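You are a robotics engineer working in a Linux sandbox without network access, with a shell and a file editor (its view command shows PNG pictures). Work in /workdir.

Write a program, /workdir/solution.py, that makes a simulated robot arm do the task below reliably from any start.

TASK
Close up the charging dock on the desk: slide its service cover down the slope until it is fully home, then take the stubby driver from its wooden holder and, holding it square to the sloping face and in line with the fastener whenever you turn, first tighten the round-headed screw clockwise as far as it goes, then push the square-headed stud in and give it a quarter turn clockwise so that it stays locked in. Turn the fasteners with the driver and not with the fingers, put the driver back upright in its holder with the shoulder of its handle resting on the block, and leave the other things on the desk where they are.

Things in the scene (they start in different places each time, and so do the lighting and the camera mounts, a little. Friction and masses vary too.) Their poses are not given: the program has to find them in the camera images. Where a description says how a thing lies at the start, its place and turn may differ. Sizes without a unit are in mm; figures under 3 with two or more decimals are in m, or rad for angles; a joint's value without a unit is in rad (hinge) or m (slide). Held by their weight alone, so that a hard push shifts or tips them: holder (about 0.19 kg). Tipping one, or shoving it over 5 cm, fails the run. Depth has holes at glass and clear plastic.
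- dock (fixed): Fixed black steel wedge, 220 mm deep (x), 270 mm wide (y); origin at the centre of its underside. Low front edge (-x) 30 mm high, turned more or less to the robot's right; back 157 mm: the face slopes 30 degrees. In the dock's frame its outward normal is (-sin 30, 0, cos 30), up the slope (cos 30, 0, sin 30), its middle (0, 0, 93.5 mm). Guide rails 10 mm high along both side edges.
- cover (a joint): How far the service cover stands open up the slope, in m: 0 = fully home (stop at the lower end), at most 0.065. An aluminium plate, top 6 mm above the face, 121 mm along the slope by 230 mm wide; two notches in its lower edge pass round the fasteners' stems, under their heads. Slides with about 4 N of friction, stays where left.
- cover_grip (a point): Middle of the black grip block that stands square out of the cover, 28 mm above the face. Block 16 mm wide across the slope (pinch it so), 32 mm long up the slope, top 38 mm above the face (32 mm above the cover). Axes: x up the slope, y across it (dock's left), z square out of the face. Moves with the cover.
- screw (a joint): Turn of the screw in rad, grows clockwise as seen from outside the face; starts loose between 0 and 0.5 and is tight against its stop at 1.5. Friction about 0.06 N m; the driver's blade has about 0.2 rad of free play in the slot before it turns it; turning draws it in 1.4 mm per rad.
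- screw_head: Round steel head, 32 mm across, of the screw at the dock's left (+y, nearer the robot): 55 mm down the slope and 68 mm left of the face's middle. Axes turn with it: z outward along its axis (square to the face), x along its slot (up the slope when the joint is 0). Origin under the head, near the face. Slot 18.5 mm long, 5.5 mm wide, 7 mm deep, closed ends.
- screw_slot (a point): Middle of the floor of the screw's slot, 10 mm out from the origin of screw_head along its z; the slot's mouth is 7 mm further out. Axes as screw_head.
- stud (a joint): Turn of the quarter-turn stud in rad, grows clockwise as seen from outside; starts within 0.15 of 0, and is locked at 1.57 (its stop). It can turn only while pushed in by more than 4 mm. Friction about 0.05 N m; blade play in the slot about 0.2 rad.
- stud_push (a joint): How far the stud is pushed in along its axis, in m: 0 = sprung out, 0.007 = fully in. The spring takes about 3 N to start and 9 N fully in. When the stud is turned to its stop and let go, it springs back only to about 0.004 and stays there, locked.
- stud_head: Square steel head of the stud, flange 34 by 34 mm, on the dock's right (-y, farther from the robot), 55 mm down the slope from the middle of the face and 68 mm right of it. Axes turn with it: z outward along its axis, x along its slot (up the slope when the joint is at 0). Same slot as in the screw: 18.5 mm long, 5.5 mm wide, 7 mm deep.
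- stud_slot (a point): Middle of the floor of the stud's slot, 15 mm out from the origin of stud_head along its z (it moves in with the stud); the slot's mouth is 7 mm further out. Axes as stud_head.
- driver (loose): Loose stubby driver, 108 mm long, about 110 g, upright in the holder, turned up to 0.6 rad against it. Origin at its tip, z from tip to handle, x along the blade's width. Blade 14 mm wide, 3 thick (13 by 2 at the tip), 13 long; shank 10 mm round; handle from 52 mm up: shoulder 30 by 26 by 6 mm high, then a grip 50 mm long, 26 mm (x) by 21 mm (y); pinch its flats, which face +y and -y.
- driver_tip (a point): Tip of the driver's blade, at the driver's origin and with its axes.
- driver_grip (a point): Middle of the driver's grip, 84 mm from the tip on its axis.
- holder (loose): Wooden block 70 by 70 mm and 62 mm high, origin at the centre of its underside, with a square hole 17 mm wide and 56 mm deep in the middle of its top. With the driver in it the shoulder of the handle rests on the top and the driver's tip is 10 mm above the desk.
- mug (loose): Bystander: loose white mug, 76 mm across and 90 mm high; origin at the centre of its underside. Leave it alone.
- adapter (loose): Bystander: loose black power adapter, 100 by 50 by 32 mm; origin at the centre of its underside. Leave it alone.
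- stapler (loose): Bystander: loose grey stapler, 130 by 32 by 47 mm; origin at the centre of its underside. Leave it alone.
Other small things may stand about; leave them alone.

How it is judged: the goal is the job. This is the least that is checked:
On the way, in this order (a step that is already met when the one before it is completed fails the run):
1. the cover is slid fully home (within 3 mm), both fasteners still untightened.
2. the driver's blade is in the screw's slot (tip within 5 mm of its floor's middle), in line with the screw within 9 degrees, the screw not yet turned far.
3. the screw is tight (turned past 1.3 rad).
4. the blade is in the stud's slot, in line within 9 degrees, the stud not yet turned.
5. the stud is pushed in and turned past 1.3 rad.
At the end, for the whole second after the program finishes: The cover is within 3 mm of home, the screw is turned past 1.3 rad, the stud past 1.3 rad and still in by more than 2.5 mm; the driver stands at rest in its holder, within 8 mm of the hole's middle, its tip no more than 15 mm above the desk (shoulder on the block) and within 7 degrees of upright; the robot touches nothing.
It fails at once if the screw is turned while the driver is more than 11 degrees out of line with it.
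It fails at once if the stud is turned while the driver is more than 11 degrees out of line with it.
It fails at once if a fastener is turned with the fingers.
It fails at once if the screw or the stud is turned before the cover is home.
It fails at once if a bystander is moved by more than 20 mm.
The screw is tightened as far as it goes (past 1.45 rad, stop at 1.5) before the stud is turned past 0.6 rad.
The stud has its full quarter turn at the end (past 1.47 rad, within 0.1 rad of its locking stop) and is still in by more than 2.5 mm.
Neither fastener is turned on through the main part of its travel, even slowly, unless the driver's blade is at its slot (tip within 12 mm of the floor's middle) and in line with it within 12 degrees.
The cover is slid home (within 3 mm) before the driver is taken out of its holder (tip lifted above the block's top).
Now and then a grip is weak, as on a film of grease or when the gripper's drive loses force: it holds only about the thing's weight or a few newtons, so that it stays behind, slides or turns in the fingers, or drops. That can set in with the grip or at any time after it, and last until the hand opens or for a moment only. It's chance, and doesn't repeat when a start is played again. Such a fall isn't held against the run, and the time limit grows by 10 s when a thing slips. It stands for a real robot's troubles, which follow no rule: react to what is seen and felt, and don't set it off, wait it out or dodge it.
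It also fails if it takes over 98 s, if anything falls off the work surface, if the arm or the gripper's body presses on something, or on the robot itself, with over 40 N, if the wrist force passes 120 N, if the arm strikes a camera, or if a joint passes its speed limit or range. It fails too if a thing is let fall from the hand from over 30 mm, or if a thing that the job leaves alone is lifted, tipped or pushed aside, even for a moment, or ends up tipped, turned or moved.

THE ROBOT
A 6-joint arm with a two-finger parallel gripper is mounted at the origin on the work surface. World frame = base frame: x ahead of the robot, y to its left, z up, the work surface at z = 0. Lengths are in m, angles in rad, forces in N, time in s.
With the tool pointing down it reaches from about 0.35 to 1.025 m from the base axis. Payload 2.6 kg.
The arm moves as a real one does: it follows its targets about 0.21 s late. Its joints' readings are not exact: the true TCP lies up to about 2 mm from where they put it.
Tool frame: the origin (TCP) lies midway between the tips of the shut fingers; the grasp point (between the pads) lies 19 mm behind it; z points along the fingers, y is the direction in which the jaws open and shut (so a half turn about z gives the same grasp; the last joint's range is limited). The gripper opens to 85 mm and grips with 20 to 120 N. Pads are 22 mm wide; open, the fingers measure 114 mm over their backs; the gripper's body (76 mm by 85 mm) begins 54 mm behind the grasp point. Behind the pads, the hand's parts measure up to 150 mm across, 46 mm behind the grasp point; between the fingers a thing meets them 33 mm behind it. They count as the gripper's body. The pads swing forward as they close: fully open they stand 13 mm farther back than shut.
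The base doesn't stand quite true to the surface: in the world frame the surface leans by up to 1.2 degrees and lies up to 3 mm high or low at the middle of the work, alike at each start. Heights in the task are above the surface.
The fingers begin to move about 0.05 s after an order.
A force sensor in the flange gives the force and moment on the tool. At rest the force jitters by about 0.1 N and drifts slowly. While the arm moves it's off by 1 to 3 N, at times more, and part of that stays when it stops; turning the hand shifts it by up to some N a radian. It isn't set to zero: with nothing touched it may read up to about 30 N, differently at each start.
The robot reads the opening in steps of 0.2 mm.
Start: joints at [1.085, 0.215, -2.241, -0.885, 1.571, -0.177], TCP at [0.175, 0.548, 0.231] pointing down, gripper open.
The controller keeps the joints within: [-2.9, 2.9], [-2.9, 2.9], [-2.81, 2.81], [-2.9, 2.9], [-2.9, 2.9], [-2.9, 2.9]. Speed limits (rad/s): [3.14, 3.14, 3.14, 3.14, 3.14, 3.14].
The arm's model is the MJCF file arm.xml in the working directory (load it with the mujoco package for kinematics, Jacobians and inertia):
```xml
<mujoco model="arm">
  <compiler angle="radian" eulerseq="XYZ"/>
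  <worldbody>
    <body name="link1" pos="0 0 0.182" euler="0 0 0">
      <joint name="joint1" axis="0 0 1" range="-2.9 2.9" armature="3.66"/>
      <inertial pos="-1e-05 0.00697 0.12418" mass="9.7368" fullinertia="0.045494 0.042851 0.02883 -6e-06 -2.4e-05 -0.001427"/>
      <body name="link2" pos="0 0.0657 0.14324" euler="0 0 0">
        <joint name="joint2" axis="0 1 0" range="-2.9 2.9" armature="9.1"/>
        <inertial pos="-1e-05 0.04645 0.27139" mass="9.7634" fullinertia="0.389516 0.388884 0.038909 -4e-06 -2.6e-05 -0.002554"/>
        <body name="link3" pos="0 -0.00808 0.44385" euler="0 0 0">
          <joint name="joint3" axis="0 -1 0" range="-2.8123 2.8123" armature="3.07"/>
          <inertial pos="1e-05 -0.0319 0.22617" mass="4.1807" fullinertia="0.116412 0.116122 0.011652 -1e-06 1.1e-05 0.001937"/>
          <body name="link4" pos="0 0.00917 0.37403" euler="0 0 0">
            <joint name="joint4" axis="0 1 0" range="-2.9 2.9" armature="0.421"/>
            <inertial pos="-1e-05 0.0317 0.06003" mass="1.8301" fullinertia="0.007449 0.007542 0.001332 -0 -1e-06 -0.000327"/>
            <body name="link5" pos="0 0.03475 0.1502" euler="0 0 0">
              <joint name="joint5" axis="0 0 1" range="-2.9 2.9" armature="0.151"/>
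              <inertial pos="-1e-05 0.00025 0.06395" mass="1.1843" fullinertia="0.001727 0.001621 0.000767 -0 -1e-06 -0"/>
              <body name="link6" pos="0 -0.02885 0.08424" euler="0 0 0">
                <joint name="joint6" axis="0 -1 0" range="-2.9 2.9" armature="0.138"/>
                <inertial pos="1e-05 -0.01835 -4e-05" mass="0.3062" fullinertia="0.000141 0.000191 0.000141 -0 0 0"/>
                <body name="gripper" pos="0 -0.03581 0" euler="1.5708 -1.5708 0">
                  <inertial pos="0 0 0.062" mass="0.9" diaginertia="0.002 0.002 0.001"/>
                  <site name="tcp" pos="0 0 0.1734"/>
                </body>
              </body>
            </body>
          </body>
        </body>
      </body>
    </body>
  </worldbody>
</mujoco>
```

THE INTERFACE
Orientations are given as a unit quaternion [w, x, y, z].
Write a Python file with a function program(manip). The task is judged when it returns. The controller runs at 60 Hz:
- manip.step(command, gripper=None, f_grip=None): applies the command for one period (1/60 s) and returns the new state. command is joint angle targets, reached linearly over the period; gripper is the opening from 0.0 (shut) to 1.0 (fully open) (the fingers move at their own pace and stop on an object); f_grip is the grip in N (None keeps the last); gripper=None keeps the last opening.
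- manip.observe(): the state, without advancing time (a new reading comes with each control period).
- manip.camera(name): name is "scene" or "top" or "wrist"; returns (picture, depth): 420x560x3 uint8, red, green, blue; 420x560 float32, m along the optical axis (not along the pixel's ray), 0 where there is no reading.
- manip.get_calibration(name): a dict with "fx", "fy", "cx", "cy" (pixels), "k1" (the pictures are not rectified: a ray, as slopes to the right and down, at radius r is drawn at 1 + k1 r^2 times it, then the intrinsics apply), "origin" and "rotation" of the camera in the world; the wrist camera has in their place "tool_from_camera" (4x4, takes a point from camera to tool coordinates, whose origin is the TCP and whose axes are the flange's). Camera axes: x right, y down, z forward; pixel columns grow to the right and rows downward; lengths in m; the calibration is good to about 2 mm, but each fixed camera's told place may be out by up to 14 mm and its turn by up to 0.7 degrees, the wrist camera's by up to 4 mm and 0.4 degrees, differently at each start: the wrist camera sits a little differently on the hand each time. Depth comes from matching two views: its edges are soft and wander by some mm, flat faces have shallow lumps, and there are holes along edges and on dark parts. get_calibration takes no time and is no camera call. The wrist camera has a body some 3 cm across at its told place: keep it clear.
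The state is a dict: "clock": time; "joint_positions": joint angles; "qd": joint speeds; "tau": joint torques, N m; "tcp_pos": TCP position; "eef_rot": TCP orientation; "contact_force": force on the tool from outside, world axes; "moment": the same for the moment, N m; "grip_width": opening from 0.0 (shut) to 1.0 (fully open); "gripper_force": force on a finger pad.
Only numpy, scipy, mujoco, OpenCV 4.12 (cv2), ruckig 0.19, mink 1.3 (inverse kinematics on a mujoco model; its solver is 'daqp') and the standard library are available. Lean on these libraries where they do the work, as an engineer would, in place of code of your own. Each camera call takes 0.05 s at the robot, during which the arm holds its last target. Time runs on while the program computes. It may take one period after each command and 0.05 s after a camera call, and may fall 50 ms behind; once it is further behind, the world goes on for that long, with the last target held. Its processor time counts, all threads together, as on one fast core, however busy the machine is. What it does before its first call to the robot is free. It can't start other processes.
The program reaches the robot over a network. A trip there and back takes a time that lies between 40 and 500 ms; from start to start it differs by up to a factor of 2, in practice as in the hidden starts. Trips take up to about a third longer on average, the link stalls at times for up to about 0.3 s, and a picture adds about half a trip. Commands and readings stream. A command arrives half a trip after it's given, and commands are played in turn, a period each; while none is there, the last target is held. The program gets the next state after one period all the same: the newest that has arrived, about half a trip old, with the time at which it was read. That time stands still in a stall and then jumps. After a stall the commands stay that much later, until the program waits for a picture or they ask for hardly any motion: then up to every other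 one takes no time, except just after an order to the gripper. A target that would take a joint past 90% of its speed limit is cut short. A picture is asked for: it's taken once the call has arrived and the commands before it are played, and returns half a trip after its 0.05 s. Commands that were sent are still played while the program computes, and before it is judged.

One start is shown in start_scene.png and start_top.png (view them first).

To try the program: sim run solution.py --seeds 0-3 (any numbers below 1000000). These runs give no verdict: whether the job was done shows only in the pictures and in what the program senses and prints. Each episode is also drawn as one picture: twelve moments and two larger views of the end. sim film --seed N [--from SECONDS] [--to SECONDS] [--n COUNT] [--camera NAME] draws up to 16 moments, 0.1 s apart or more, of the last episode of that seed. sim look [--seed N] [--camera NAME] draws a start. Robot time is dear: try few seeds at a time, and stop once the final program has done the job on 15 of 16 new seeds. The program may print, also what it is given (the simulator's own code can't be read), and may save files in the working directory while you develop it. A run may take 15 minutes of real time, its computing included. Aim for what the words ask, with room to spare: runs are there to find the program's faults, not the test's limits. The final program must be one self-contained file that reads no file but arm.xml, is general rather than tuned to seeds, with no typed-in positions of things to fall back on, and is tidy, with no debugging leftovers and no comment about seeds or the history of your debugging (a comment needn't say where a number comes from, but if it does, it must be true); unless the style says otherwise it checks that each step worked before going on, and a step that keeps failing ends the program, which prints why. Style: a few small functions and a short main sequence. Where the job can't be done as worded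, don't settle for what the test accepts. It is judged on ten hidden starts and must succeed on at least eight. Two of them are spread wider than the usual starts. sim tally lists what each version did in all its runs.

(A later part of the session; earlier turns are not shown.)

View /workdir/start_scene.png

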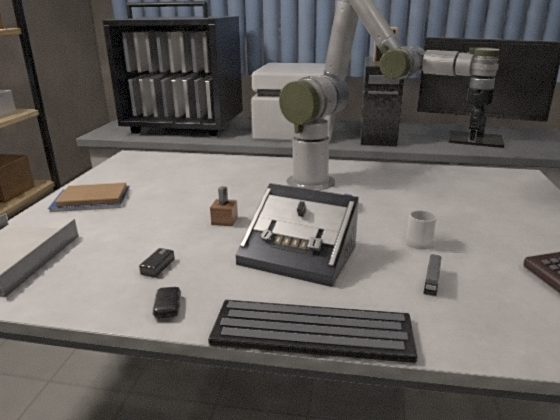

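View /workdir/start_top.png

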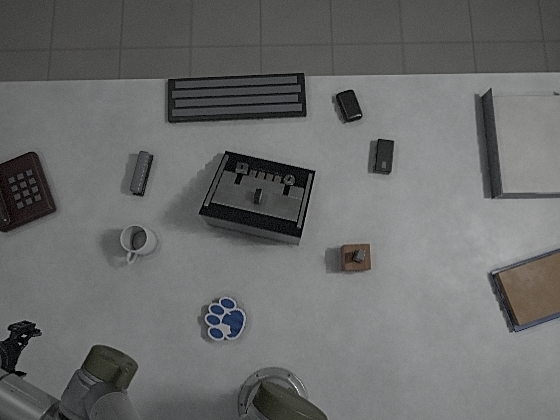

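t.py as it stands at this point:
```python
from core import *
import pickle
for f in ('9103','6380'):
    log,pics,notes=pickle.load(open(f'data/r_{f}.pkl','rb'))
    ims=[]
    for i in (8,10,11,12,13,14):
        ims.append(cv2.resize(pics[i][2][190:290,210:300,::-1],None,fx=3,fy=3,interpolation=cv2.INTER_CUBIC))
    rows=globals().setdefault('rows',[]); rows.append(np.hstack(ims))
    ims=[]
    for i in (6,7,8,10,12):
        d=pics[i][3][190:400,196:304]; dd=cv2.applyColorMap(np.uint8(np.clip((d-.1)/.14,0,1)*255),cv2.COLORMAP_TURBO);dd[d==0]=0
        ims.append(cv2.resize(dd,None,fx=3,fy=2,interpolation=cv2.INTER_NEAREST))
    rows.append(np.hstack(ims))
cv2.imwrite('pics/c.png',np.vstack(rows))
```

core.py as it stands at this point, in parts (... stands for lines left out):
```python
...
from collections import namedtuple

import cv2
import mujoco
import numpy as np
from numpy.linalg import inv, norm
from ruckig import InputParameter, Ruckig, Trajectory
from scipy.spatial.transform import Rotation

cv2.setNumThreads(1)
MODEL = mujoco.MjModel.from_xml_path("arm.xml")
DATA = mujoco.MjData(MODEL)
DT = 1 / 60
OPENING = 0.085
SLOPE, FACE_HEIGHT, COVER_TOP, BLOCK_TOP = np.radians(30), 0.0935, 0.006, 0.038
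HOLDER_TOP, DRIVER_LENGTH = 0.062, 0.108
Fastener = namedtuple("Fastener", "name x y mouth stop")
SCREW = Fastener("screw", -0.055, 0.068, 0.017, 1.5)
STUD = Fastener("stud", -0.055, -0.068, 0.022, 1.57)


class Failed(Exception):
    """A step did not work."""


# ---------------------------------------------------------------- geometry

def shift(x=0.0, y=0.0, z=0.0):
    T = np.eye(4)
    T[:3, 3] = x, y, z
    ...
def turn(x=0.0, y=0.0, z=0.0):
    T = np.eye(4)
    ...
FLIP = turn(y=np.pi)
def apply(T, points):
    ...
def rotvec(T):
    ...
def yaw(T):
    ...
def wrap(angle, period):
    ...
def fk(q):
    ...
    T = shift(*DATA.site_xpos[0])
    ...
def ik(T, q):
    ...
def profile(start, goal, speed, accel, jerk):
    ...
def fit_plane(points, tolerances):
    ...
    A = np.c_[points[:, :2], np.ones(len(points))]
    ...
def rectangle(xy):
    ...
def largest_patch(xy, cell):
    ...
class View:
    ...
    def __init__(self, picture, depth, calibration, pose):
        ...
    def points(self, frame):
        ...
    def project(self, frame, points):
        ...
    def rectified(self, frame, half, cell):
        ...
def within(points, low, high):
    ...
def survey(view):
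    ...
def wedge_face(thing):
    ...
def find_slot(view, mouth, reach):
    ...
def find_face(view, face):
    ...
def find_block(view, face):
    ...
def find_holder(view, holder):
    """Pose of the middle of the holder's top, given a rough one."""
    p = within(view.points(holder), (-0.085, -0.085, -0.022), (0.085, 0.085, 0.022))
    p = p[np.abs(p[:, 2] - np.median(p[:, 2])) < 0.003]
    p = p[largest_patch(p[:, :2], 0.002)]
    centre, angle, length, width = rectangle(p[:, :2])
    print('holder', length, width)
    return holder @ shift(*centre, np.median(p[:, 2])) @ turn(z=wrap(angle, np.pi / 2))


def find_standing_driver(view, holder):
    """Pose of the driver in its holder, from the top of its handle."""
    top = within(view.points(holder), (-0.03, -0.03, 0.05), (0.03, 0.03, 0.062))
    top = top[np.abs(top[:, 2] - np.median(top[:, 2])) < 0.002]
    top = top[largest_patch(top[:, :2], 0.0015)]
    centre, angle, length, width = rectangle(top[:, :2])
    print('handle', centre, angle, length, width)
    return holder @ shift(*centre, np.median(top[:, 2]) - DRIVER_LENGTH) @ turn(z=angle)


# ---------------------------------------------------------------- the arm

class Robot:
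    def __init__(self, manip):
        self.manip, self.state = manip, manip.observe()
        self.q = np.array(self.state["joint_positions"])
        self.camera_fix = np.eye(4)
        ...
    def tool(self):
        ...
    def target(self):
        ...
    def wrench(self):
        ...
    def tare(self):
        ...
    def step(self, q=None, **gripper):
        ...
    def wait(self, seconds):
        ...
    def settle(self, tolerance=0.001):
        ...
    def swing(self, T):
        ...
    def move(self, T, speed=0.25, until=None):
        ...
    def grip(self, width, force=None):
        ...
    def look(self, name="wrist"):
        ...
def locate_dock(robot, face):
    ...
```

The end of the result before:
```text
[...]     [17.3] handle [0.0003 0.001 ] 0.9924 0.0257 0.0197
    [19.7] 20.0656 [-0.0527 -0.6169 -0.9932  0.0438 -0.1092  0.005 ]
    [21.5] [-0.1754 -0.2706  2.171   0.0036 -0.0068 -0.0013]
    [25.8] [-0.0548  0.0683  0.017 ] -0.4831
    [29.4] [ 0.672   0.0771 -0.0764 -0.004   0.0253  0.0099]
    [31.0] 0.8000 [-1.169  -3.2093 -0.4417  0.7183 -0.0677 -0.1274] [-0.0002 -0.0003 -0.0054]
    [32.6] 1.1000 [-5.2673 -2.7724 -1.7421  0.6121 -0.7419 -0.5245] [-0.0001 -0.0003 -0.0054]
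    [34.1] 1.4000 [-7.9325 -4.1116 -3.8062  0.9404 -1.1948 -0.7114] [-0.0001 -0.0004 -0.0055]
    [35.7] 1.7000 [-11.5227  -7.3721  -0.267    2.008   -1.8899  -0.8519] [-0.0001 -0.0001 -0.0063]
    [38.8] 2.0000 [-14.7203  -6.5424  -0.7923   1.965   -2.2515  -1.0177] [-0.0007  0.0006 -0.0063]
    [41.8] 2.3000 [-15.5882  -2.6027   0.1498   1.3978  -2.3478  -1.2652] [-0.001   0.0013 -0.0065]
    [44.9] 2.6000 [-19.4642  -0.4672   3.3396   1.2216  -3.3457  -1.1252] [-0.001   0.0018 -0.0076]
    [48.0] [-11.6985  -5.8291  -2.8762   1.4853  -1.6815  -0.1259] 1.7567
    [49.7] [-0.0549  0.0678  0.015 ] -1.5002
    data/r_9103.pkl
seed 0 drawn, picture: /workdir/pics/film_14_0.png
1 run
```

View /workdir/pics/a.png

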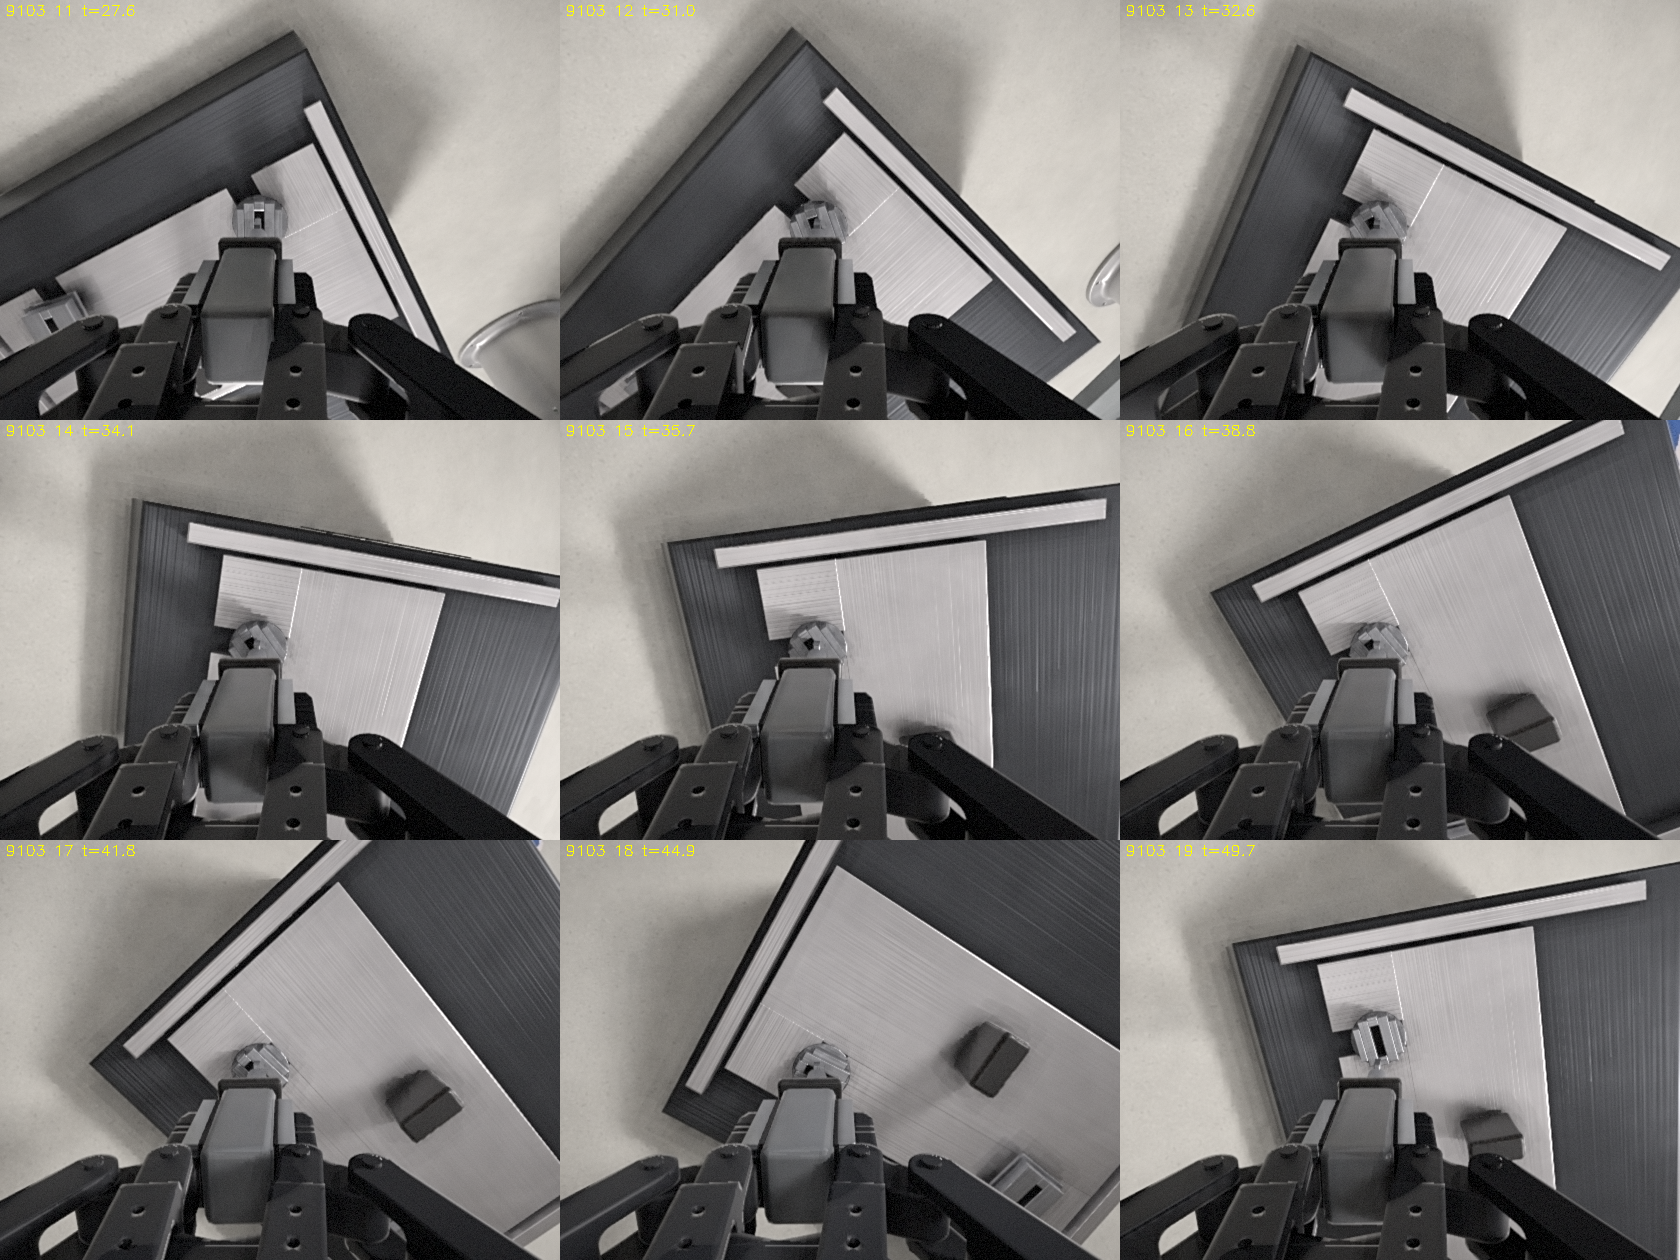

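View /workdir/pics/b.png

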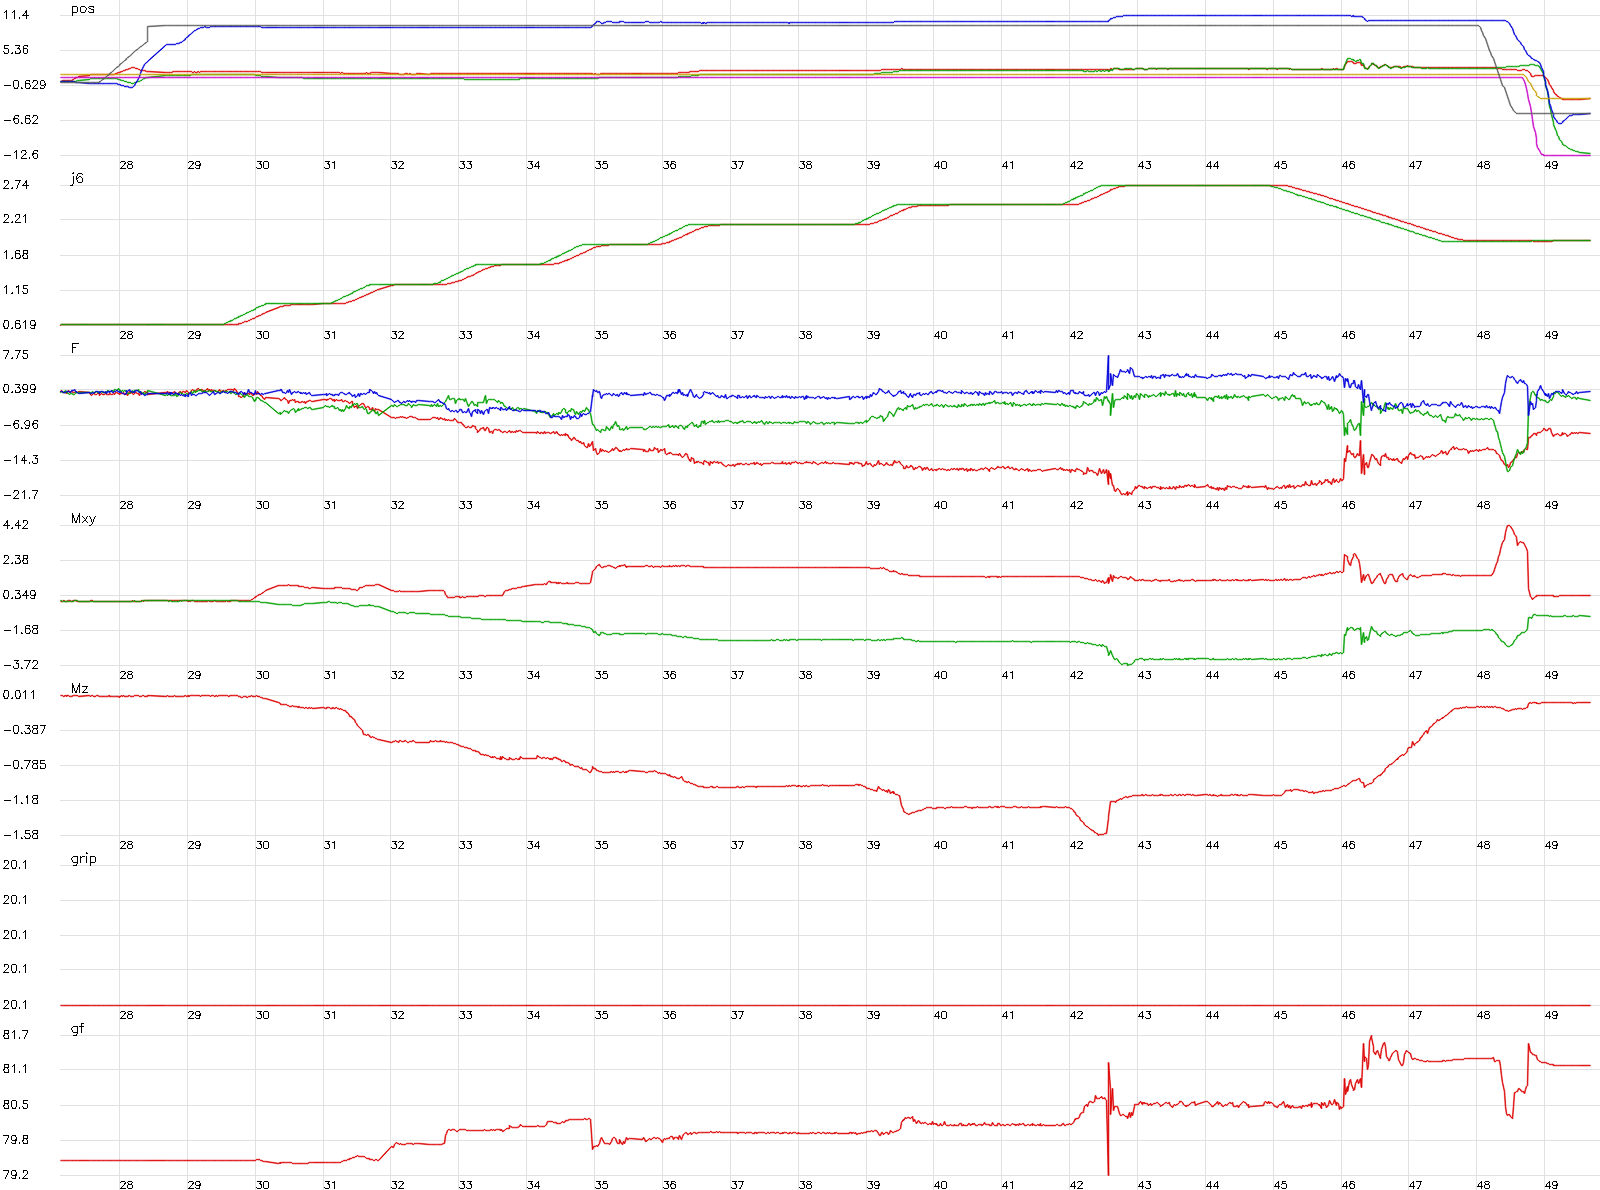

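```bash
cd /workdir; cat > t.py <<'E'
from core import *
import pickle,time
from scipy.optimize import least_squares
np.set_printoptions(precision=2,suppress=True,linewidth=150)
PARTS=np.array([[.007,.0015,0,.013],[.005,.005,.013,.052],[.015,.013,.052,.058],[.013,.0105,.058,.108]])
HALF=np.c_[PARTS[:,:2],(PARTS[:,3]-PARTS[:,2])/2]; MID=np.c_[0*PARTS[:,:2],PARTS[:,2:].mean(1)]
def sdf(p):
    d=np.abs(p[...,None,:]-MID)-HALF
    return (norm(np.maximum(d,0),axis=-1)+np.minimum(d.max(-1),0)).min(-1)
ims=[]
for f in ('9103','6380'):
    log,pics,notes=pickle.load(open(f'data/r_{f}.pkl','rb'))
    fix=shift(.00186,-.0006) if f=='9103' else shift(.0009,.0027)
    for i in range(6,15):
        n,k,im,d,c=pics[i]
        v=View(im,d,c,fix@c['tool_from_camera'])
        p=within(v.points(np.eye(4)),(-.04,-.006,-.052),(.05,.006,.07))
        H=lambda x: shift(x[0],0,x[1]-.019)@turn(y=x[2])@shift(z=.082)@FLIP
        q=p[p[:,2]<-.002]
        t=time.time(); r=least_squares(lambda x:sdf(apply(inv(H(x)),q[::3])),[0,0,0],loss='cauchy',f_scale=.0005,x_scale=[1,1,30])
        print(f,i,len(q),r.x*[1e3,1e3,57.3],H(r.x)[:3,3]*1e3,np.mean(abs(r.fun)<.001),time.time()-t)
        if i in(7,8,10):
            im=np.full((650,400,3),255,np.uint8); pp=apply(inv(H(r.x)),p)
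            for a in PARTS: cv2.rectangle(im,(int(150-a[0]*5e3),int(600-a[2]*5e3)),(int(150+a[0]*5e3),int(600-a[3]*5e3)),(0,0,255))
            for x,y,z in pp: cv2.circle(im,(int(150-x*5e3),int(600-z*5e3)),0,(0,0,0))
            ims.append(im[:,:270])
cv2.imwrite('pics/a.png',np.hstack(ims))
E
python t.py
```

View /workdir/pics/a.png

```text
9103 6 5237 [-1.02  0.24  0.57] [-0.19  0.   63.24] 0.9255441008018328 0.06502676010131836
9103 7 5251 [-0.41 -0.11  0.7 ] [ 0.59  0.   62.88] 0.9280411193603655 0.04563117027282715
9103 8 5132 [-0.38 -0.13  0.59] [ 0.47  0.   62.87] 0.9368790181180596 0.042676448822021484
9103 9 5213 [-0.32 -0.03  0.32] [ 0.14  0.   62.96] 0.9367088607594937 0.03679847717285156
9103 10 5234 [-0.3  -0.15  0.58] [ 0.53  0.   62.85] 0.9186246418338109 0.03728532791137695
9103 11 5237 [-0.43 -0.11  0.39] [ 0.14  0.   62.89] 0.9324169530355098 0.03696179389953613
9103 12 5191 [-0.45 -0.13  0.63] [ 0.46  0.   62.86] 0.9306759098786829 0.03307509422302246
9103 13 5243 [-0.37 -0.07  0.5 ] [ 0.34  0.   62.93] 0.9279176201372997 0.04332923889160156
9103 14 5229 [-0.47 -0.11  0.02] [-0.45  0.   62.89] 0.9437751004016064 0.04422473907470703
6380 6 5124 [-0.51  0.79  0.92] [ 0.8   0.   63.78] 0.9309133489461359 0.052107810974121094
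6380 7 5093 [-0.39  0.62  0.76] [ 0.7   0.   63.61] 0.9334511189634864 0.04066896438598633
6380 8 5063 [-0.45  0.63  0.63] [ 0.45  0.   63.62] 0.9348341232227488 0.052310943603515625
6380 9 5079 [-0.38  0.69  0.83] [ 0.81  0.   63.68] 0.9362079149438866 0.05678606033325195
6380 10 5076 [-0.35  0.68  0.93] [ 0.99  0.   63.67] 0.9349881796690307 0.04309725761413574
6380 11 5095 [-0.26  0.62  1.09] [ 1.31  0.   63.6 ] 0.9376103590347263 0.04062843322753906
6380 12 5080 [-0.35  0.63  0.4 ] [ 0.23  0.   63.63] 0.9262101534828807 0.04001474380493164
6380 13 5048 [-0.49  0.63  0.51] [ 0.24  0.   63.63] 0.9352346999405823 0.04005265235900879
6380 14 5048 [-0.42  0.69  1.14] [ 1.21  0.   63.68] 0.9269162210338681 0.047080039978027344
```

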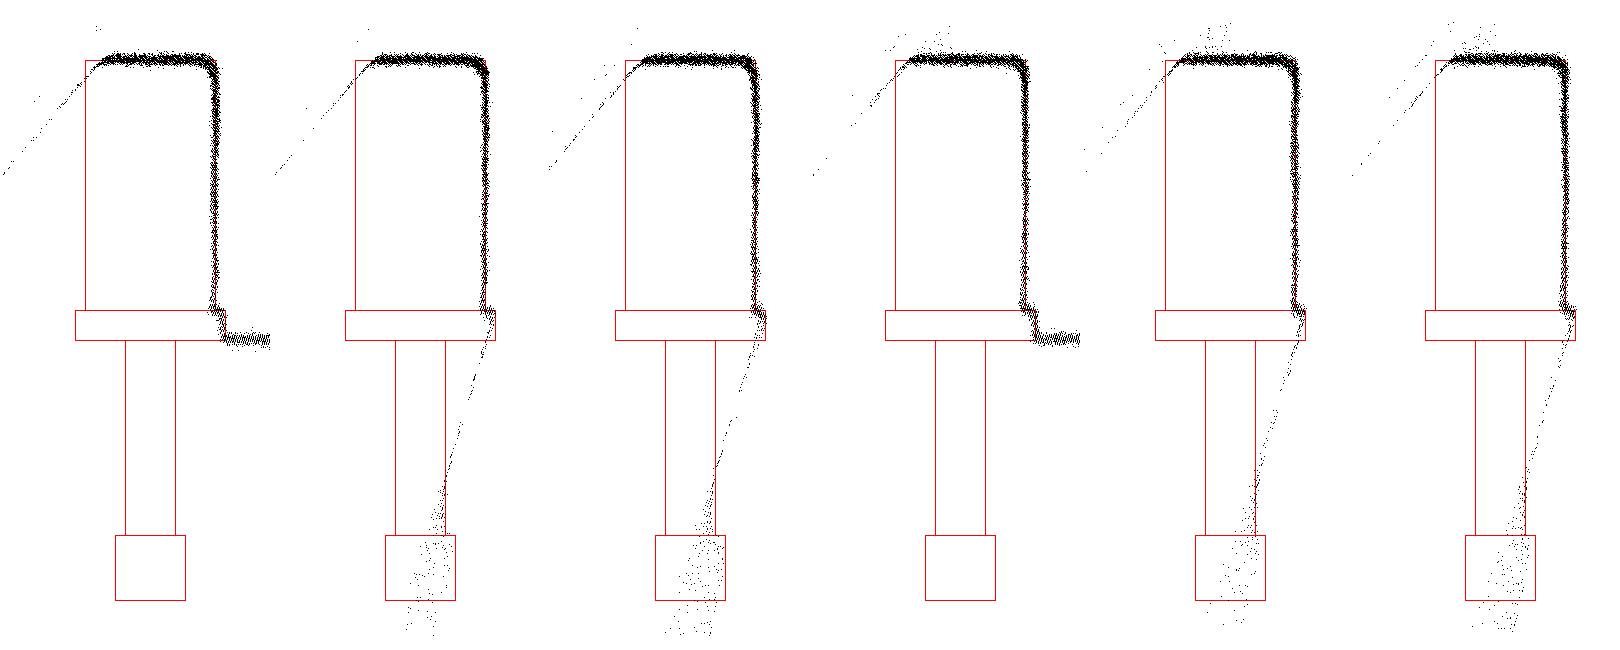

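```bash
cd /workdir; python - <<'E'
s=open('core.py').read()
s=s[:s.index("# ---------------------------------------------------------------- the arm")]
s=s.replace("from scipy.spatial","from scipy.optimize import least_squares\nfrom scipy.spatial")
s=s.replace("    print('holder', length, width)\n","").replace("    print('handle', centre, angle, length, width)\n","")
s=s.replace('''class Failed(Exception):
    """A step did not work."""
''','''SLOT_DEPTH, STUD_TRAVEL, BLOCK_HOME = 0.007, 0.007, -0.001
HANDLE_WIDTH, SHOULDER, PINCH = 0.021, 0.052, 0.063
DRIVER_MIDDLES = np.array([[0, 0, 0.0065], [0, 0, 0.0325], [0, 0, 0.055], [0, 0, 0.083]])
DRIVER_HALVES = np.array([[7, 1.5, 6.5], [5, 5, 19.5], [15, 13, 3], [13, 10.5, 25]]) / 1000


class Failed(Exception):
    """A step did not work."""


class Slipped(Failed):
    """The driver is no longer held as it was picked up."""
''')
s+='''def find_fastener(view, face, fastener):
    """Pose of the mouth of a fastener's slot, and the fastener's clockwise turn."""
    axis = face @ shift(fastener.x, fastener.y)
    head = within(view.points(axis), (-0.011, -0.011, 0.009), (0.011, 0.011, 0.027))
    if len(head) < 100:
        raise Failed(f"the {fastener.name} is hidden")
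    mouth = axis @ shift(z=np.percentile(head[:, 2], 60)) @ turn(z=-fastener.stop / 2)
    slot = find_slot(view, mouth, 0.006)
    return slot, -yaw(inv(face) @ slot)


def off_driver(points):
    """Signed distance from the driver's surface, for points in the driver's frame."""
    d = np.abs(points[:, None] - DRIVER_MIDDLES) - DRIVER_HALVES
    return (norm(np.maximum(d, 0), axis=2) + np.minimum(d.max(2), 0)).min(1)


def fit_driver(points, pose_of, guesses):
    """The pose, of those `pose_of` can make, that best puts the driver on the points; and the share it explains."""
    points = points[::max(1, len(points) // 400)]

    def misfit(x):
        return off_driver(apply(inv(pose_of(*x)), points))

    best = min(guesses, key=lambda x: np.minimum(np.abs(misfit(x)), 0.005).sum())
    for scale in (0.002, 0.0005):
        fit = least_squares(misfit, best, loss="cauchy", f_scale=scale, x_scale="jac", ftol=1e-4, max_nfev=20)
        best = fit.x
    return pose_of(*best), np.mean(np.abs(fit.fun) < 0.0015)


def find_held_driver(view, tool):
    """Pose of the driver in the tool frame. Between flat pads it can only slide, or swing about y."""
    def pose_of(x, z, swing):
        return shift(x, 0, z - 0.019) @ turn(y=swing) @ shift(z=PINCH + 0.019) @ FLIP

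    points = within(view.points(tool), (-0.05, -0.006, -0.05), (0.05, 0.006, 0.012))
    if len(points) < 500:
        raise Slipped("the driver is not in the hand")
    hold, share = fit_driver(points, pose_of, [(0, 0, 0)])
    if share < 0.8:
        guesses = [(0, z, swing) for z in np.arange(-0.006, 0.04, 0.004) for swing in np.arange(-1.6, 1.6, 0.15)]
        hold, share = fit_driver(points, pose_of, guesses)
    print('held', hold[:3, 3] * 1000, np.degrees(np.arctan2(-hold[0, 2], -hold[2, 2])), share)
    return hold


'''
open('vis.py','w').write(s)
E
cat > act.py <<'E'
# ---------------------------------------------------------------- the arm

class Robot:
    """Motion, sensing and the gripper. `hold` is the driver's pose in the tool frame, if it is held."""

    def __init__(self, manip):
        self.manip, self.state = manip, manip.observe()
        self.q = np.array(self.state["joint_positions"])
        self.camera_fix, self.zero, self.hold = np.eye(4), np.zeros(6), None

    @property
    def tool(self):
        return fk(self.state["joint_positions"])

    @property
    def width(self):
        return self.state["grip_width"] * OPENING

    @property
    def tip(self):
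        """Measured pose of the held driver, or of the empty tool."""
        return self.tool if self.hold is None else self.tool @ self.hold

    @property
    def target(self):
        """Commanded pose of the held driver, or of the empty tool."""
        return fk(self.q) if self.hold is None else fk(self.q) @ self.hold

    @property
    def wrench(self):
        """Force and moment on the tool since the last tare, in the tool's axes."""
        R = self.tool[:3, :3]
        return np.r_[self.state["contact_force"] @ R, self.state["moment"] @ R] - self.zero

    def step(self, q=None, **gripper):
        self.q = self.q if q is None else q
        self.state = self.manip.step(self.q, **gripper)

    def joints_for(self, T):
        return ik(T if self.hold is None else T @ inv(self.hold), self.q)

    def settle(self):
        """Wait until the arm has reached its target, or has come to rest against something."""
        start, still = self.state["clock"], 0
        while self.state["clock"] < start + 2:
            self.step()
            still = still + 1 if np.abs(self.state["qd"]).max() < 0.01 else 0
            late = np.abs(self.state["joint_positions"] - self.q).max()
            if (still and late < 0.002) or (still > 5 and self.state["clock"] > start + 0.7):
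                return

    def tare(self):
        self.settle()
        readings = []
        for _ in range(5):
            self.step()
            readings.append(self.wrench)
        self.zero = self.zero + np.mean(readings, 0)

    def swing(self, T):
        """Move through free space, along a line in joint space."""
        for q in profile(self.q, self.joints_for(T), 1.8, 4, 25):
            self.step(q)

    def move(self, T, speed=0.3, until=lambda: False):
        """Move along a straight line; a radian counts as 0.12 m. True if `until` cut it short."""
        start = self.target
        offset, rotation = T[:3, 3] - start[:3, 3], rotvec(inv(start) @ T)
        length = max(norm(offset), 0.12 * norm(rotation), 1e-6)
        for (s,) in profile([0], [length], speed, 0.8, 8):
            self.step(self.joints_for(shift(*offset * s / length) @ start @ turn(*rotation * s / length)))
            if until():
                return True
        return False

    def press(self, direction, distance, force, speed=0.012, lead=0.006):
        """Feel along a world direction for at most `distance`. True once `force` resists.

        The target never leads the arm by more than `lead`, which bounds the force however late the readings are.
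        """
        start, s, deadline = self.target, 0, self.state["clock"] + distance / speed + 2
        while self.state["clock"] < deadline:
            gone = (self.tip - start)[:3, 3] @ direction
            if -(self.tool[:3, :3] @ self.wrench[:3]) @ direction > force:
                return True
            if gone > distance:
                break
            s = min(s + speed * DT, gone + lead)
            self.step(self.joints_for(shift(*direction * s) @ start))
        return False

    def grip(self, width, force=None, wait=True):
        """Order an opening, and wait until the fingers have reached it or are pressing on something."""
        self.step(gripper=width / OPENING, f_grip=force)
        deadline = self.state["clock"] + 1.3
        while wait and self.state["clock"] < deadline and abs(self.width - width) > 0.002:
            self.step()
            if force and self.state["gripper_force"] > 0.85 * force:
                break

    def look(self, name="wrist"):
        self.settle()
        picture, depth = self.manip.camera(name)
        calibration = self.manip.get_calibration(name)
        self.step()
        if name == "wrist":
            pose = self.tool @ self.camera_fix @ calibration["tool_from_camera"]
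        else:
            pose = shift(*calibration["origin"])
            pose[:3, :3] = Rotation.from_quat(calibration["rotation"], scalar_first=True).as_matrix()
        return View(picture, depth, calibration, pose)

    def travel(self, T):
        """Go to a pose over the top of everything on the desk."""
        def raised(pose):
            return shift(z=max(0, CRUISE - pose[2, 3])) @ pose

        self.move(raised(self.target))
        self.swing(raised(T))
        self.move(T)


CRUISE = 0.2
UPRIGHT_HOLD = inv(shift(z=PINCH) @ FLIP)

# ---------------------------------------------------------------- the job

class Scene:
    """Where things are, refined as the wrist camera sees them."""

    def __init__(self, view):
        self.desk, self.face, self.holder = survey(view)
        self.angles = {}


def retry(step, *arguments, tries=4):
    for left in reversed(range(tries)):
        try:
            return step(*arguments)
        except Failed as reason:
            if not left:
                raise
            print(f"{step.__name__}: {reason}; trying again")


def over_dock(scene):
    return scene.face @ shift(-0.015, 0, 0.115) @ FLIP


def locate_dock(robot, scene):
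    """See the dock twice, a quarter turn apart: that also shows where the camera sits on the hand."""
    above, turns, places = over_dock(scene), [], []
    robot.camera_fix = np.eye(4)
    robot.move(shift(z=max(0, 0.3 - robot.target[2, 3])) @ robot.target)
    for spin in (np.pi / 2, 0):
        robot.swing(above @ turn(z=spin))
        view = robot.look()
        scene.face = find_face(view, scene.face)
        turns.append((inv(above) @ robot.tool)[:2, :2])
        places.append(apply(inv(above) @ scene.face, [SCREW.x, 0, SCREW.mouth])[:2])
    scene.angles = {f: find_fastener(view, scene.face, f)[1] for f in (SCREW, STUD)}
    robot.camera_fix = shift(*np.linalg.solve(turns[0] - turns[1], places[1] - places[0]))
    scene.face = robot.tool @ robot.camera_fix @ inv(robot.tool) @ scene.face
    print('fix', robot.camera_fix[:3, 3] * 1000, scene.angles.values(), np.degrees(yaw(scene.face)))


def close_cover(robot, scene):
    def pinch(x, z=0.016):
        return scene.face @ shift(x, 0, z) @ FLIP

    block = find_block(robot.look(), scene.face)
    robot.grip(0.045, wait=False)
    robot.move(pinch(block, 0.055))
    robot.move(pinch(block), 0.12)
    robot.tare()
    robot.grip(0, 25)
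    robot.move(pinch(min(block, BLOCK_HOME + 0.003)), 0.06)
    robot.settle()
    stopped = robot.press(-scene.face[:3, 0], 0.008, 12, speed=0.006, lead=0.0025)
    robot.move(robot.tip)
    robot.grip(0.04)
    robot.move(pinch(BLOCK_HOME, 0.05))
    robot.grip(OPENING, wait=False)
    robot.move(over_dock(scene))
    gap = find_block(robot.look(), scene.face) - BLOCK_HOME
    print('cover', block, stopped, gap)
    if gap > (0.002 if stopped else 0.001):
        raise Failed(f"the cover is still {1000 * gap:.0f} mm open")


def check_hold(robot, slide=0.005, swing=0.08):
    """Take a picture and measure the driver in the hand; complain if it has moved more than can be worked with."""
    view = robot.look()
    if robot.width < HANDLE_WIDTH - 0.006:
        robot.hold = None
        raise Slipped("the driver is not in the hand")
    robot.hold = find_held_driver(view, robot.tool)
    moved = shift(z=-0.083) @ inv(UPRIGHT_HOLD) @ robot.hold @ shift(z=0.083)
    if max(abs(moved[0, 3]), -moved[2, 3]) > slide or norm(rotvec(moved)) > swing or twisted(robot):
        raise Slipped("the driver has moved in the fingers")
    return view


def twisted(robot):
    return abs(robot.width - HANDLE_WIDTH) > 0.0025


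def outward(scene, point):
    """Level frame at a point, with x towards the robot's base: the hand's easiest heading, once flipped."""
    place = apply(inv(scene.desk), point)
    return scene.desk @ shift(*place) @ turn(z=np.arctan2(-place[1], -place[0]))


def take_driver(robot, scene):
    above = outward(scene, scene.holder[:3, 3]) @ shift(z=0.12) @ FLIP
    robot.grip(OPENING, wait=False)
    if norm((robot.target - above)[:2, 3]) > 0.03:
        robot.travel(above)
    robot.move(above)
    view = robot.look()
    scene.holder = find_holder(view, scene.holder)
    driver = find_standing_driver(view, scene.holder)
    if driver[:3, 0] @ above[:3, 0] > 0:
        driver = driver @ turn(z=np.pi)
    grasp = driver @ inv(UPRIGHT_HOLD)
    robot.grip(0.05, wait=False)
    robot.move(grasp @ shift(z=-0.055))
    robot.move(grasp, 0.12)
    robot.settle()
    robot.grip(0, 80)
    robot.hold = UPRIGHT_HOLD
    for height in (0.02, 0.07):
        robot.move(driver @ shift(z=height), 0.12)
        view = check_hold(robot, 0.003, 0.05)


def return_driver(robot, scene):
    """Lower the driver into the hole, blade along a diagonal where there is most room, and let go."""
    def strain(pose):
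        try:
            return norm(robot.joints_for(pose @ shift(z=0.02))[3:] - [-0.8, 1.57, 0])
        except Failed:
            return np.inf

    def diagonal():
        return min((scene.holder @ turn(z=a * np.pi / 4) for a in (1, 3, 5, 7)), key=strain)

    up = scene.holder[:3, 2]
    if (inv(scene.holder) @ robot.tip)[2, 3] > -0.005 or norm((robot.tip - scene.holder)[:2, 3]) > 0.02:
        if norm((robot.tip - scene.holder)[:2, 3]) > 0.02:
            robot.travel(diagonal() @ shift(z=0.03))
        view = robot.look()
        if robot.width < HANDLE_WIDTH - 0.006:
            robot.hold = None
            raise Slipped("the driver is not in the hand")
        robot.hold = find_held_driver(view, robot.tool)
        robot.move(diagonal() @ shift(z=0.004), 0.1)
        robot.tare()
        if robot.press(-up, 0.009, 5, speed=0.02):
            robot.move(diagonal() @ shift(z=0.03), 0.1)
            raise Failed("the blade missed the hole")
    height = (inv(scene.holder) @ robot.target)[2, 3]
    robot.move(shift(*up * (0.003 - SHOULDER - height)) @ robot.target, 0.08, until=lambda: robot.wrench[2] < -10)
    robot.settle()
    seated = robot.press(-up, 0.008, 4, speed=0.01, lead=0.004)
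    print('seated', seated, (inv(scene.holder) @ robot.tip)[:3, 3] * 1000)
    robot.move(robot.tip)
    robot.hold = None
    robot.grip(0.05)
    robot.move(shift(*up * 0.1) @ robot.target)


def have_driver(robot, scene):
    """Take the driver afresh; one that has slipped in the fingers goes back in its holder first."""
    if robot.hold is not None:
        return_driver(robot, scene)
    take_driver(robot, scene)


def blade_pose(robot, slot, stroke):
    """Of the two ways the blade fits a slot, the one that leaves the last joint room for the stroke."""
    for pose in (slot, slot @ turn(z=np.pi)):
        try:
            if robot.joints_for(pose)[5] + stroke < 2.85:
                return pose
        except Failed:
            continue
    raise Failed("the wrist has no room to turn")


def sight(robot, scene, fastener, pose):
    """Hover just behind the slot, so that the camera sees all of it past the blade."""
    robot.move(pose @ shift(0.013, 0, 0.013), 0.15)
    slot, scene.angles[fastener] = find_fastener(check_hold(robot), scene.face, fastener)
    print(fastener.name, (inv(scene.face) @ slot)[:3, 3] * 1000, scene.angles[fastener])
    return slot if slot[:3, 0] @ pose[:3, 0] > 0 else slot @ turn(z=np.pi)


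def drive(robot, scene, fastener):
    """Seat the blade, turn the fastener to its stop, withdraw, and see that it got there."""
    wind_up, push, travel = (0.88, 4, 0) if fastener is SCREW else (0.55, 13, STUD_TRAVEL)
    end = fastener.stop + wind_up
    slot = scene.face @ shift(fastener.x, fastener.y, fastener.mouth) @ turn(z=-scene.angles[fastener])
    slot = blade_pose(robot, slot, end - scene.angles[fastener])
    if norm((robot.target - slot)[:3, 3]) > 0.16:
        robot.travel(slot @ shift(0.013, 0, 0.06))
    else:
        robot.move(shift(*slot[:3, 2] * 0.02) @ robot.target)
        robot.swing(slot @ shift(0.013, 0, 0.03))
    slot = sight(robot, scene, fastener, slot)
    start, inward = scene.angles[fastener], -slot[:3, 2]
    robot.move(slot @ shift(z=0.008), 0.1)
    robot.move(slot @ shift(z=0.003), 0.03)
    robot.tare()
    try:
        robot.press(inward, 0.012 + SLOT_DEPTH + travel, push, lead=0.008)
        check_hold(robot)
        depth = -(inv(slot) @ robot.tip)[2, 3]
        print('depth', (inv(slot) @ robot.tip)[:3, 3] * 1000, robot.wrench)
        if depth < SLOT_DEPTH + travel - 0.0025:
            raise Failed(f"the blade did not seat in the {fastener.name}")
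        seated = shift(*inward * (robot.target - slot)[:3, 3].dot(inward)) @ slot
        for angle in np.linspace(start, end, 3)[1:]:
            if robot.move(seated @ turn(z=start - angle), 0.12, until=lambda: twisted(robot) or robot.wrench[5] < -1.35):
                break
        robot.settle()
        print('turned', robot.wrench, (inv(slot) @ robot.tip)[:3, 3] * 1000, -yaw(inv(scene.face) @ robot.tip))
        robot.move(seated @ turn(z=start - fastener.stop - 0.15), 0.12)
        robot.settle()
        print('unwound', robot.wrench)
    finally:
        height = (inv(slot) @ robot.target)[2, 3]
        robot.move(shift(*inward * (height - 0.006)) @ robot.target, 0.025)
    slot = sight(robot, scene, fastener, slot @ turn(z=yaw(inv(slot) @ robot.target)))
    if scene.angles[fastener] < fastener.stop - 0.035:
        raise Failed(f"the {fastener.name} stopped at {scene.angles[fastener]:.2f} rad")


def fasten(robot, scene, fastener):
    try:
        drive(robot, scene, fastener)
    except Slipped:
        retry(have_driver, robot, scene)
        raise


def program(manip):
    robot = Robot(manip)
    try:
        scene = Scene(robot.look("top"))
        retry(locate_dock, robot, scene)
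        retry(close_cover, robot, scene)
        retry(have_driver, robot, scene)
        retry(fasten, robot, scene, SCREW)
        retry(fasten, robot, scene, STUD)
        retry(return_driver, robot, scene)
        robot.look()
    except Failed as reason:
        print(f"Giving up: {reason}")
E
cat vis.py act.py harness.py > dev.py; sim run dev.py --seeds 0-3
```

```text
seed 0: ran (61.08 s, 0.42 s of it while the program computed)
  peaks (forces smoothed over 0.04 s; joint_speed as a share of its limit): {'wrist_N': 48.42, 'joint_speed': 0.57}
  printed:
    [5.8] fix [ 1.8336 -0.5018  0.    ] dict_values([np.float64(0.49293895255243325), np.float64(0.14833016679807498)]) 154.5222
    [13.3] cover 0.0430 True -0.0006
    [19.1] held [-0.2712  0.     63.0588] 0.2111 0.9811
    [20.4] held [-1.0116  0.     62.9682] -0.2909 0.9905
    [24.6] held [-0.0369  0.     63.0461] 0.3254 0.9838
    [24.6] screw [-54.5415  68.1706  16.6823] 0.4912
    [28.0] held [ 0.1192  0.     63.1317] 0.4408 0.9852
    [28.0] depth [-3.099  -1.5277 -6.5921] [ -2.8854   2.542  -17.8132  -0.6171  -0.8604   0.0056]
    [32.4] turned [  0.3263  15.8927 -32.6618  -3.5606   2.0989  -1.2097] [-2.5513 -3.5773 -7.7581] 2.3706
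    [34.1] unwound [ -6.9527  23.4634 -39.9461  -6.3633  -0.4989  -0.1186]
    [36.2] held [ 1.7259  0.     62.9277] 1.4521 0.9852
    [36.2] screw [-54.7467  67.4974  15.4148] 1.5096
    [39.1] held [ 1.767   0.     62.9609] 1.4105 0.9860
    [39.1] stud [-54.8369 -67.78    21.7223] 0.1398
    [43.0] held [ 1.918   0.     62.9169] 1.4955 0.9851
    [43.0] depth [ -2.4426  -0.4251 -14.3388] [ -2.5858   1.4845 -19.5734  -0.2679  -0.7466  -0.0001]
    [46.3] turned [ -5.046   11.8355 -34.931   -3.244    0.8888  -0.7237] [ -2.1386  -3.9719 -14.7725] 2.1137
    [47.7] unwound [ -9.1935   7.2075 -33.0425  -2.2963  -0.6476  -0.0981]
    [49.9] held [ 2.2271  0.     63.0154] 1.8275 0.9777
    [49.9] stud [-54.5125 -68.5798  17.8257] 1.5778
    [54.2] held [ 2.6043  0.     62.9337] 2.0346 0.9876
    [57.6] seated True [  0.1116  -0.0627 -51.9308]
    data/r_9103.pkl
seed 1: ran (64.7 s, 0.3 s of it while the program computed)
  peaks (forces smoothed over 0.04 s; joint_speed as a share of its limit): {'wrist_N': 44.62, 'joint_speed': 0.57}
  printed:
    [5.7] fix [0.8703 2.8631 0.    ] dict_values([np.float64(0.2715702554176552), np.float64(-0.06330384633746979)]) -175.8619
    [13.2] cover 0.0516 True -0.0005
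    [19.5] held [ 0.6763  0.     63.4116] 0.6254 0.9690
    [20.9] held [ 0.593   0.     63.3779] 0.5862 0.9834
    [24.9] held [ 1.0543  0.     63.5026] 0.8044 0.9882
    [24.9] screw [-54.8625  68.5463  15.8468] 0.2748
    [28.2] held [ 0.1289  0.     63.3876] 0.2762 0.9812
    [28.2] depth [-1.5763 -0.2482 -6.643 ] [ -4.1244   0.2527 -16.7005  -0.146   -1.0368   0.0033]
    [32.8] turned [  4.5233   2.9209 -25.3962  -1.6018   1.503   -1.1997] [-4.0199  1.2532 -7.7617] 2.3705
    [35.8] unwound [ -4.0294  20.4257 -36.0848  -6.3284  -1.6144  -0.093 ]
    [37.6] held [ 2.3775  0.     63.375 ] 1.6415 0.9859
    [37.6] screw [-55.0546  67.9363  15.233 ] 1.4778
    [40.6] held [ 2.1335  0.     63.4265] 1.4961 0.9857
    [40.6] stud [-55.2104 -67.8459  21.8988] -0.0664
    [44.7] held [ 1.7725  0.     63.4317] 1.2904 0.9836
    [44.7] depth [ -2.3352   0.0531 -15.0176] [ -4.6582  -0.3352 -20.4953   0.0443  -1.3502   0.0028]
    [48.7] turned [  9.1862  10.2743 -37.4154  -4.2908   1.7169  -0.6897] [ -3.2849  -3.6338 -15.4631] 2.1096
    [51.3] unwound [  4.6124  11.3841 -35.8303  -4.0309   0.4167  -0.105 ]
    [53.5] held [ 3.1237  0.     63.3802] 2.1980 0.9736
    [53.5] stud [-55.2804 -68.5959  17.9689] 1.5751
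    [57.6] held [ 2.0893  0.     63.2402] 1.5360 0.9879
    [61.2] seated True [  0.0361  -0.1069 -52.7999]
    data/r_6380.pkl
seed 2: ran (61.25 s, 0.35 s of it while the program computed)
  peaks (forces smoothed over 0.04 s; joint_speed as a share of its limit): {'wrist_N': 45.9, 'joint_speed': 0.57}
  printed:
    [5.7] fix [ 2.5483 -0.7761  0.    ] dict_values([np.float64(0.237036261757019), np.float64(0.06492503729235281)]) 156.8430
    [13.6] cover 0.0575 True 0.0001
    [19.5] held [-0.5269  0.     62.8523] 0.4271 0.9876
    [20.9] held [-0.7858  0.     62.7205] 0.2996 0.9814
    [24.8] held [-0.4371  0.     62.7001] 0.4449 0.9826
    [24.8] screw [-54.8522  67.9926  16.4325] 0.2366
    [28.1] held [-0.6459  0.     62.6895] 0.2979 0.9876
    [28.1] depth [-2.2827 -0.4577 -6.3776] [ -2.1975   1.017  -12.9359  -0.1315  -0.457    0.0045]
    [32.6] turned [  6.3571  -0.3323 -24.6695  -1.0592   2.8353  -1.0346] [-3.9769  1.2542 -7.6657] 2.3710
    [34.4] unwound [ -2.9572  12.6568 -31.5913  -4.6957  -0.3091   0.0155]
    [36.5] held [ 1.7918  0.     62.4397] 1.8714 0.9951
    [36.5] screw [-54.7964  67.8478  14.9024] 1.4807
    [39.5] held [ 1.8057  0.     62.4733] 1.8316 0.9779
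    [39.5] stud [-54.6562 -68.3442  22.4408] 0.0626
    [43.4] held [ 1.5701  0.     62.4955] 1.7133 0.9926
    [43.4] depth [ -2.3956  -0.4082 -14.0791] [ -1.9526   1.2732 -17.9377  -0.2379  -0.5536   0.0011]
    [46.9] turned [  2.6554   6.837  -34.2447  -3.3831   1.4903  -0.5324] [ -2.6692  -3.9049 -14.5253] 2.1143
    [48.2] unwound [ -3.1231   2.6283 -30.2128  -2.1084  -0.3664   0.0245]
    [50.4] held [ 2.3803  0.     62.3746] 2.3326 0.9831
    [50.4] stud [-54.356  -68.9199  18.4557] 1.5752
    [54.3] held [ 1.4322  0.     62.394 ] 1.6976 0.9854
    [57.8] seated True [  0.8863   0.4416 -51.5305]
    data/r_8241.pkl
seed 3: ran (69.7 s, 0.38 s of it while the program computed)
  peaks (forces smoothed over 0.04 s; joint_speed as a share of its limit): {'wrist_N': 49.08, 'joint_speed': 0.57}
  printed:
    [5.6] fix [-0.6816  0.3812  0.    ] dict_values([np.float64(0.23703567229047953), np.float64(0.07165458910352594)]) 172.2201
    [13.2] cover 0.0486 True -0.0003
    [18.9] held [-0.5231  0.     82.0854] 0.7399 0.9728
    [18.9] have_driver: the driver has moved in the fingers; trying again
    [20.7] seated False [ -0.1005  -1.1557 -57.1205]
    [26.6] held [-0.5576  0.     63.2215] 0.1827 0.9783
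    [27.9] held [-0.2623  0.     63.196 ] 0.4518 0.9855
    [31.9] held [-0.5605  0.     63.1958] 0.1816 0.9754
    [31.9] screw [-54.9923  68.4415  16.6831] 0.2401
    [35.2] held [ 0.1161  0.     63.1914] 0.6220 0.9726
    [35.2] depth [-2.9023 -0.2054 -6.9005] [ -1.8269   0.4188 -12.232   -0.0427  -0.5748   0.0072]
    [39.8] turned [ 10.3277   8.9533 -28.3784  -2.4476   2.8898  -1.1218] [-3.6836  2.379  -8.1247] 2.3708
    [42.8] unwound [ -4.1056  15.6442 -28.5629  -4.4097  -1.0251  -0.0908]
    [44.6] held [ 0.9742  0.     63.1667] 1.1894 0.9851
    [44.6] screw [-55.1958  66.615   15.5012] 1.5541
    [47.5] held [ 1.242   0.     63.0652] 1.3025 0.9837
    [47.5] stud [-54.8992 -68.1977  21.949 ] 0.0721
    [51.5] held [ 0.7268  0.     63.0144] 0.9815 0.9801
    [51.5] depth [ -2.3762   0.0661 -14.6034] [ -3.5742   0.5894 -19.2974  -0.0963  -1.0921   0.0026]
    [54.8] turned [  7.7359  18.2011 -38.4981  -5.0608   2.2577  -0.6186] [ -3.1898  -0.7159 -15.1233] 2.1127
    [56.4] unwound [  1.6498  16.5236 -37.649   -4.7774   0.4627  -0.1075]
    [58.5] held [ 1.1655  0.     63.1159] 1.2872 0.9814
    [58.5] stud [-54.6612 -68.7081  17.9115] 1.5557
    [62.4] held [ 1.7442  0.     63.0216] 1.6314 0.9828
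    [66.2] seated True [  0.4542  -0.0839 -52.2671]
    data/r_9450.pkl
seed 0 drawn, picture: /workdir/pics/film_18_0.png
seed 1 drawn, picture: /workdir/pics/film_18_1.png
seed 2 drawn, picture: /workdir/pics/film_18_2.png
seed 3 drawn, picture: /workdir/pics/film_18_3.png
4 run
```

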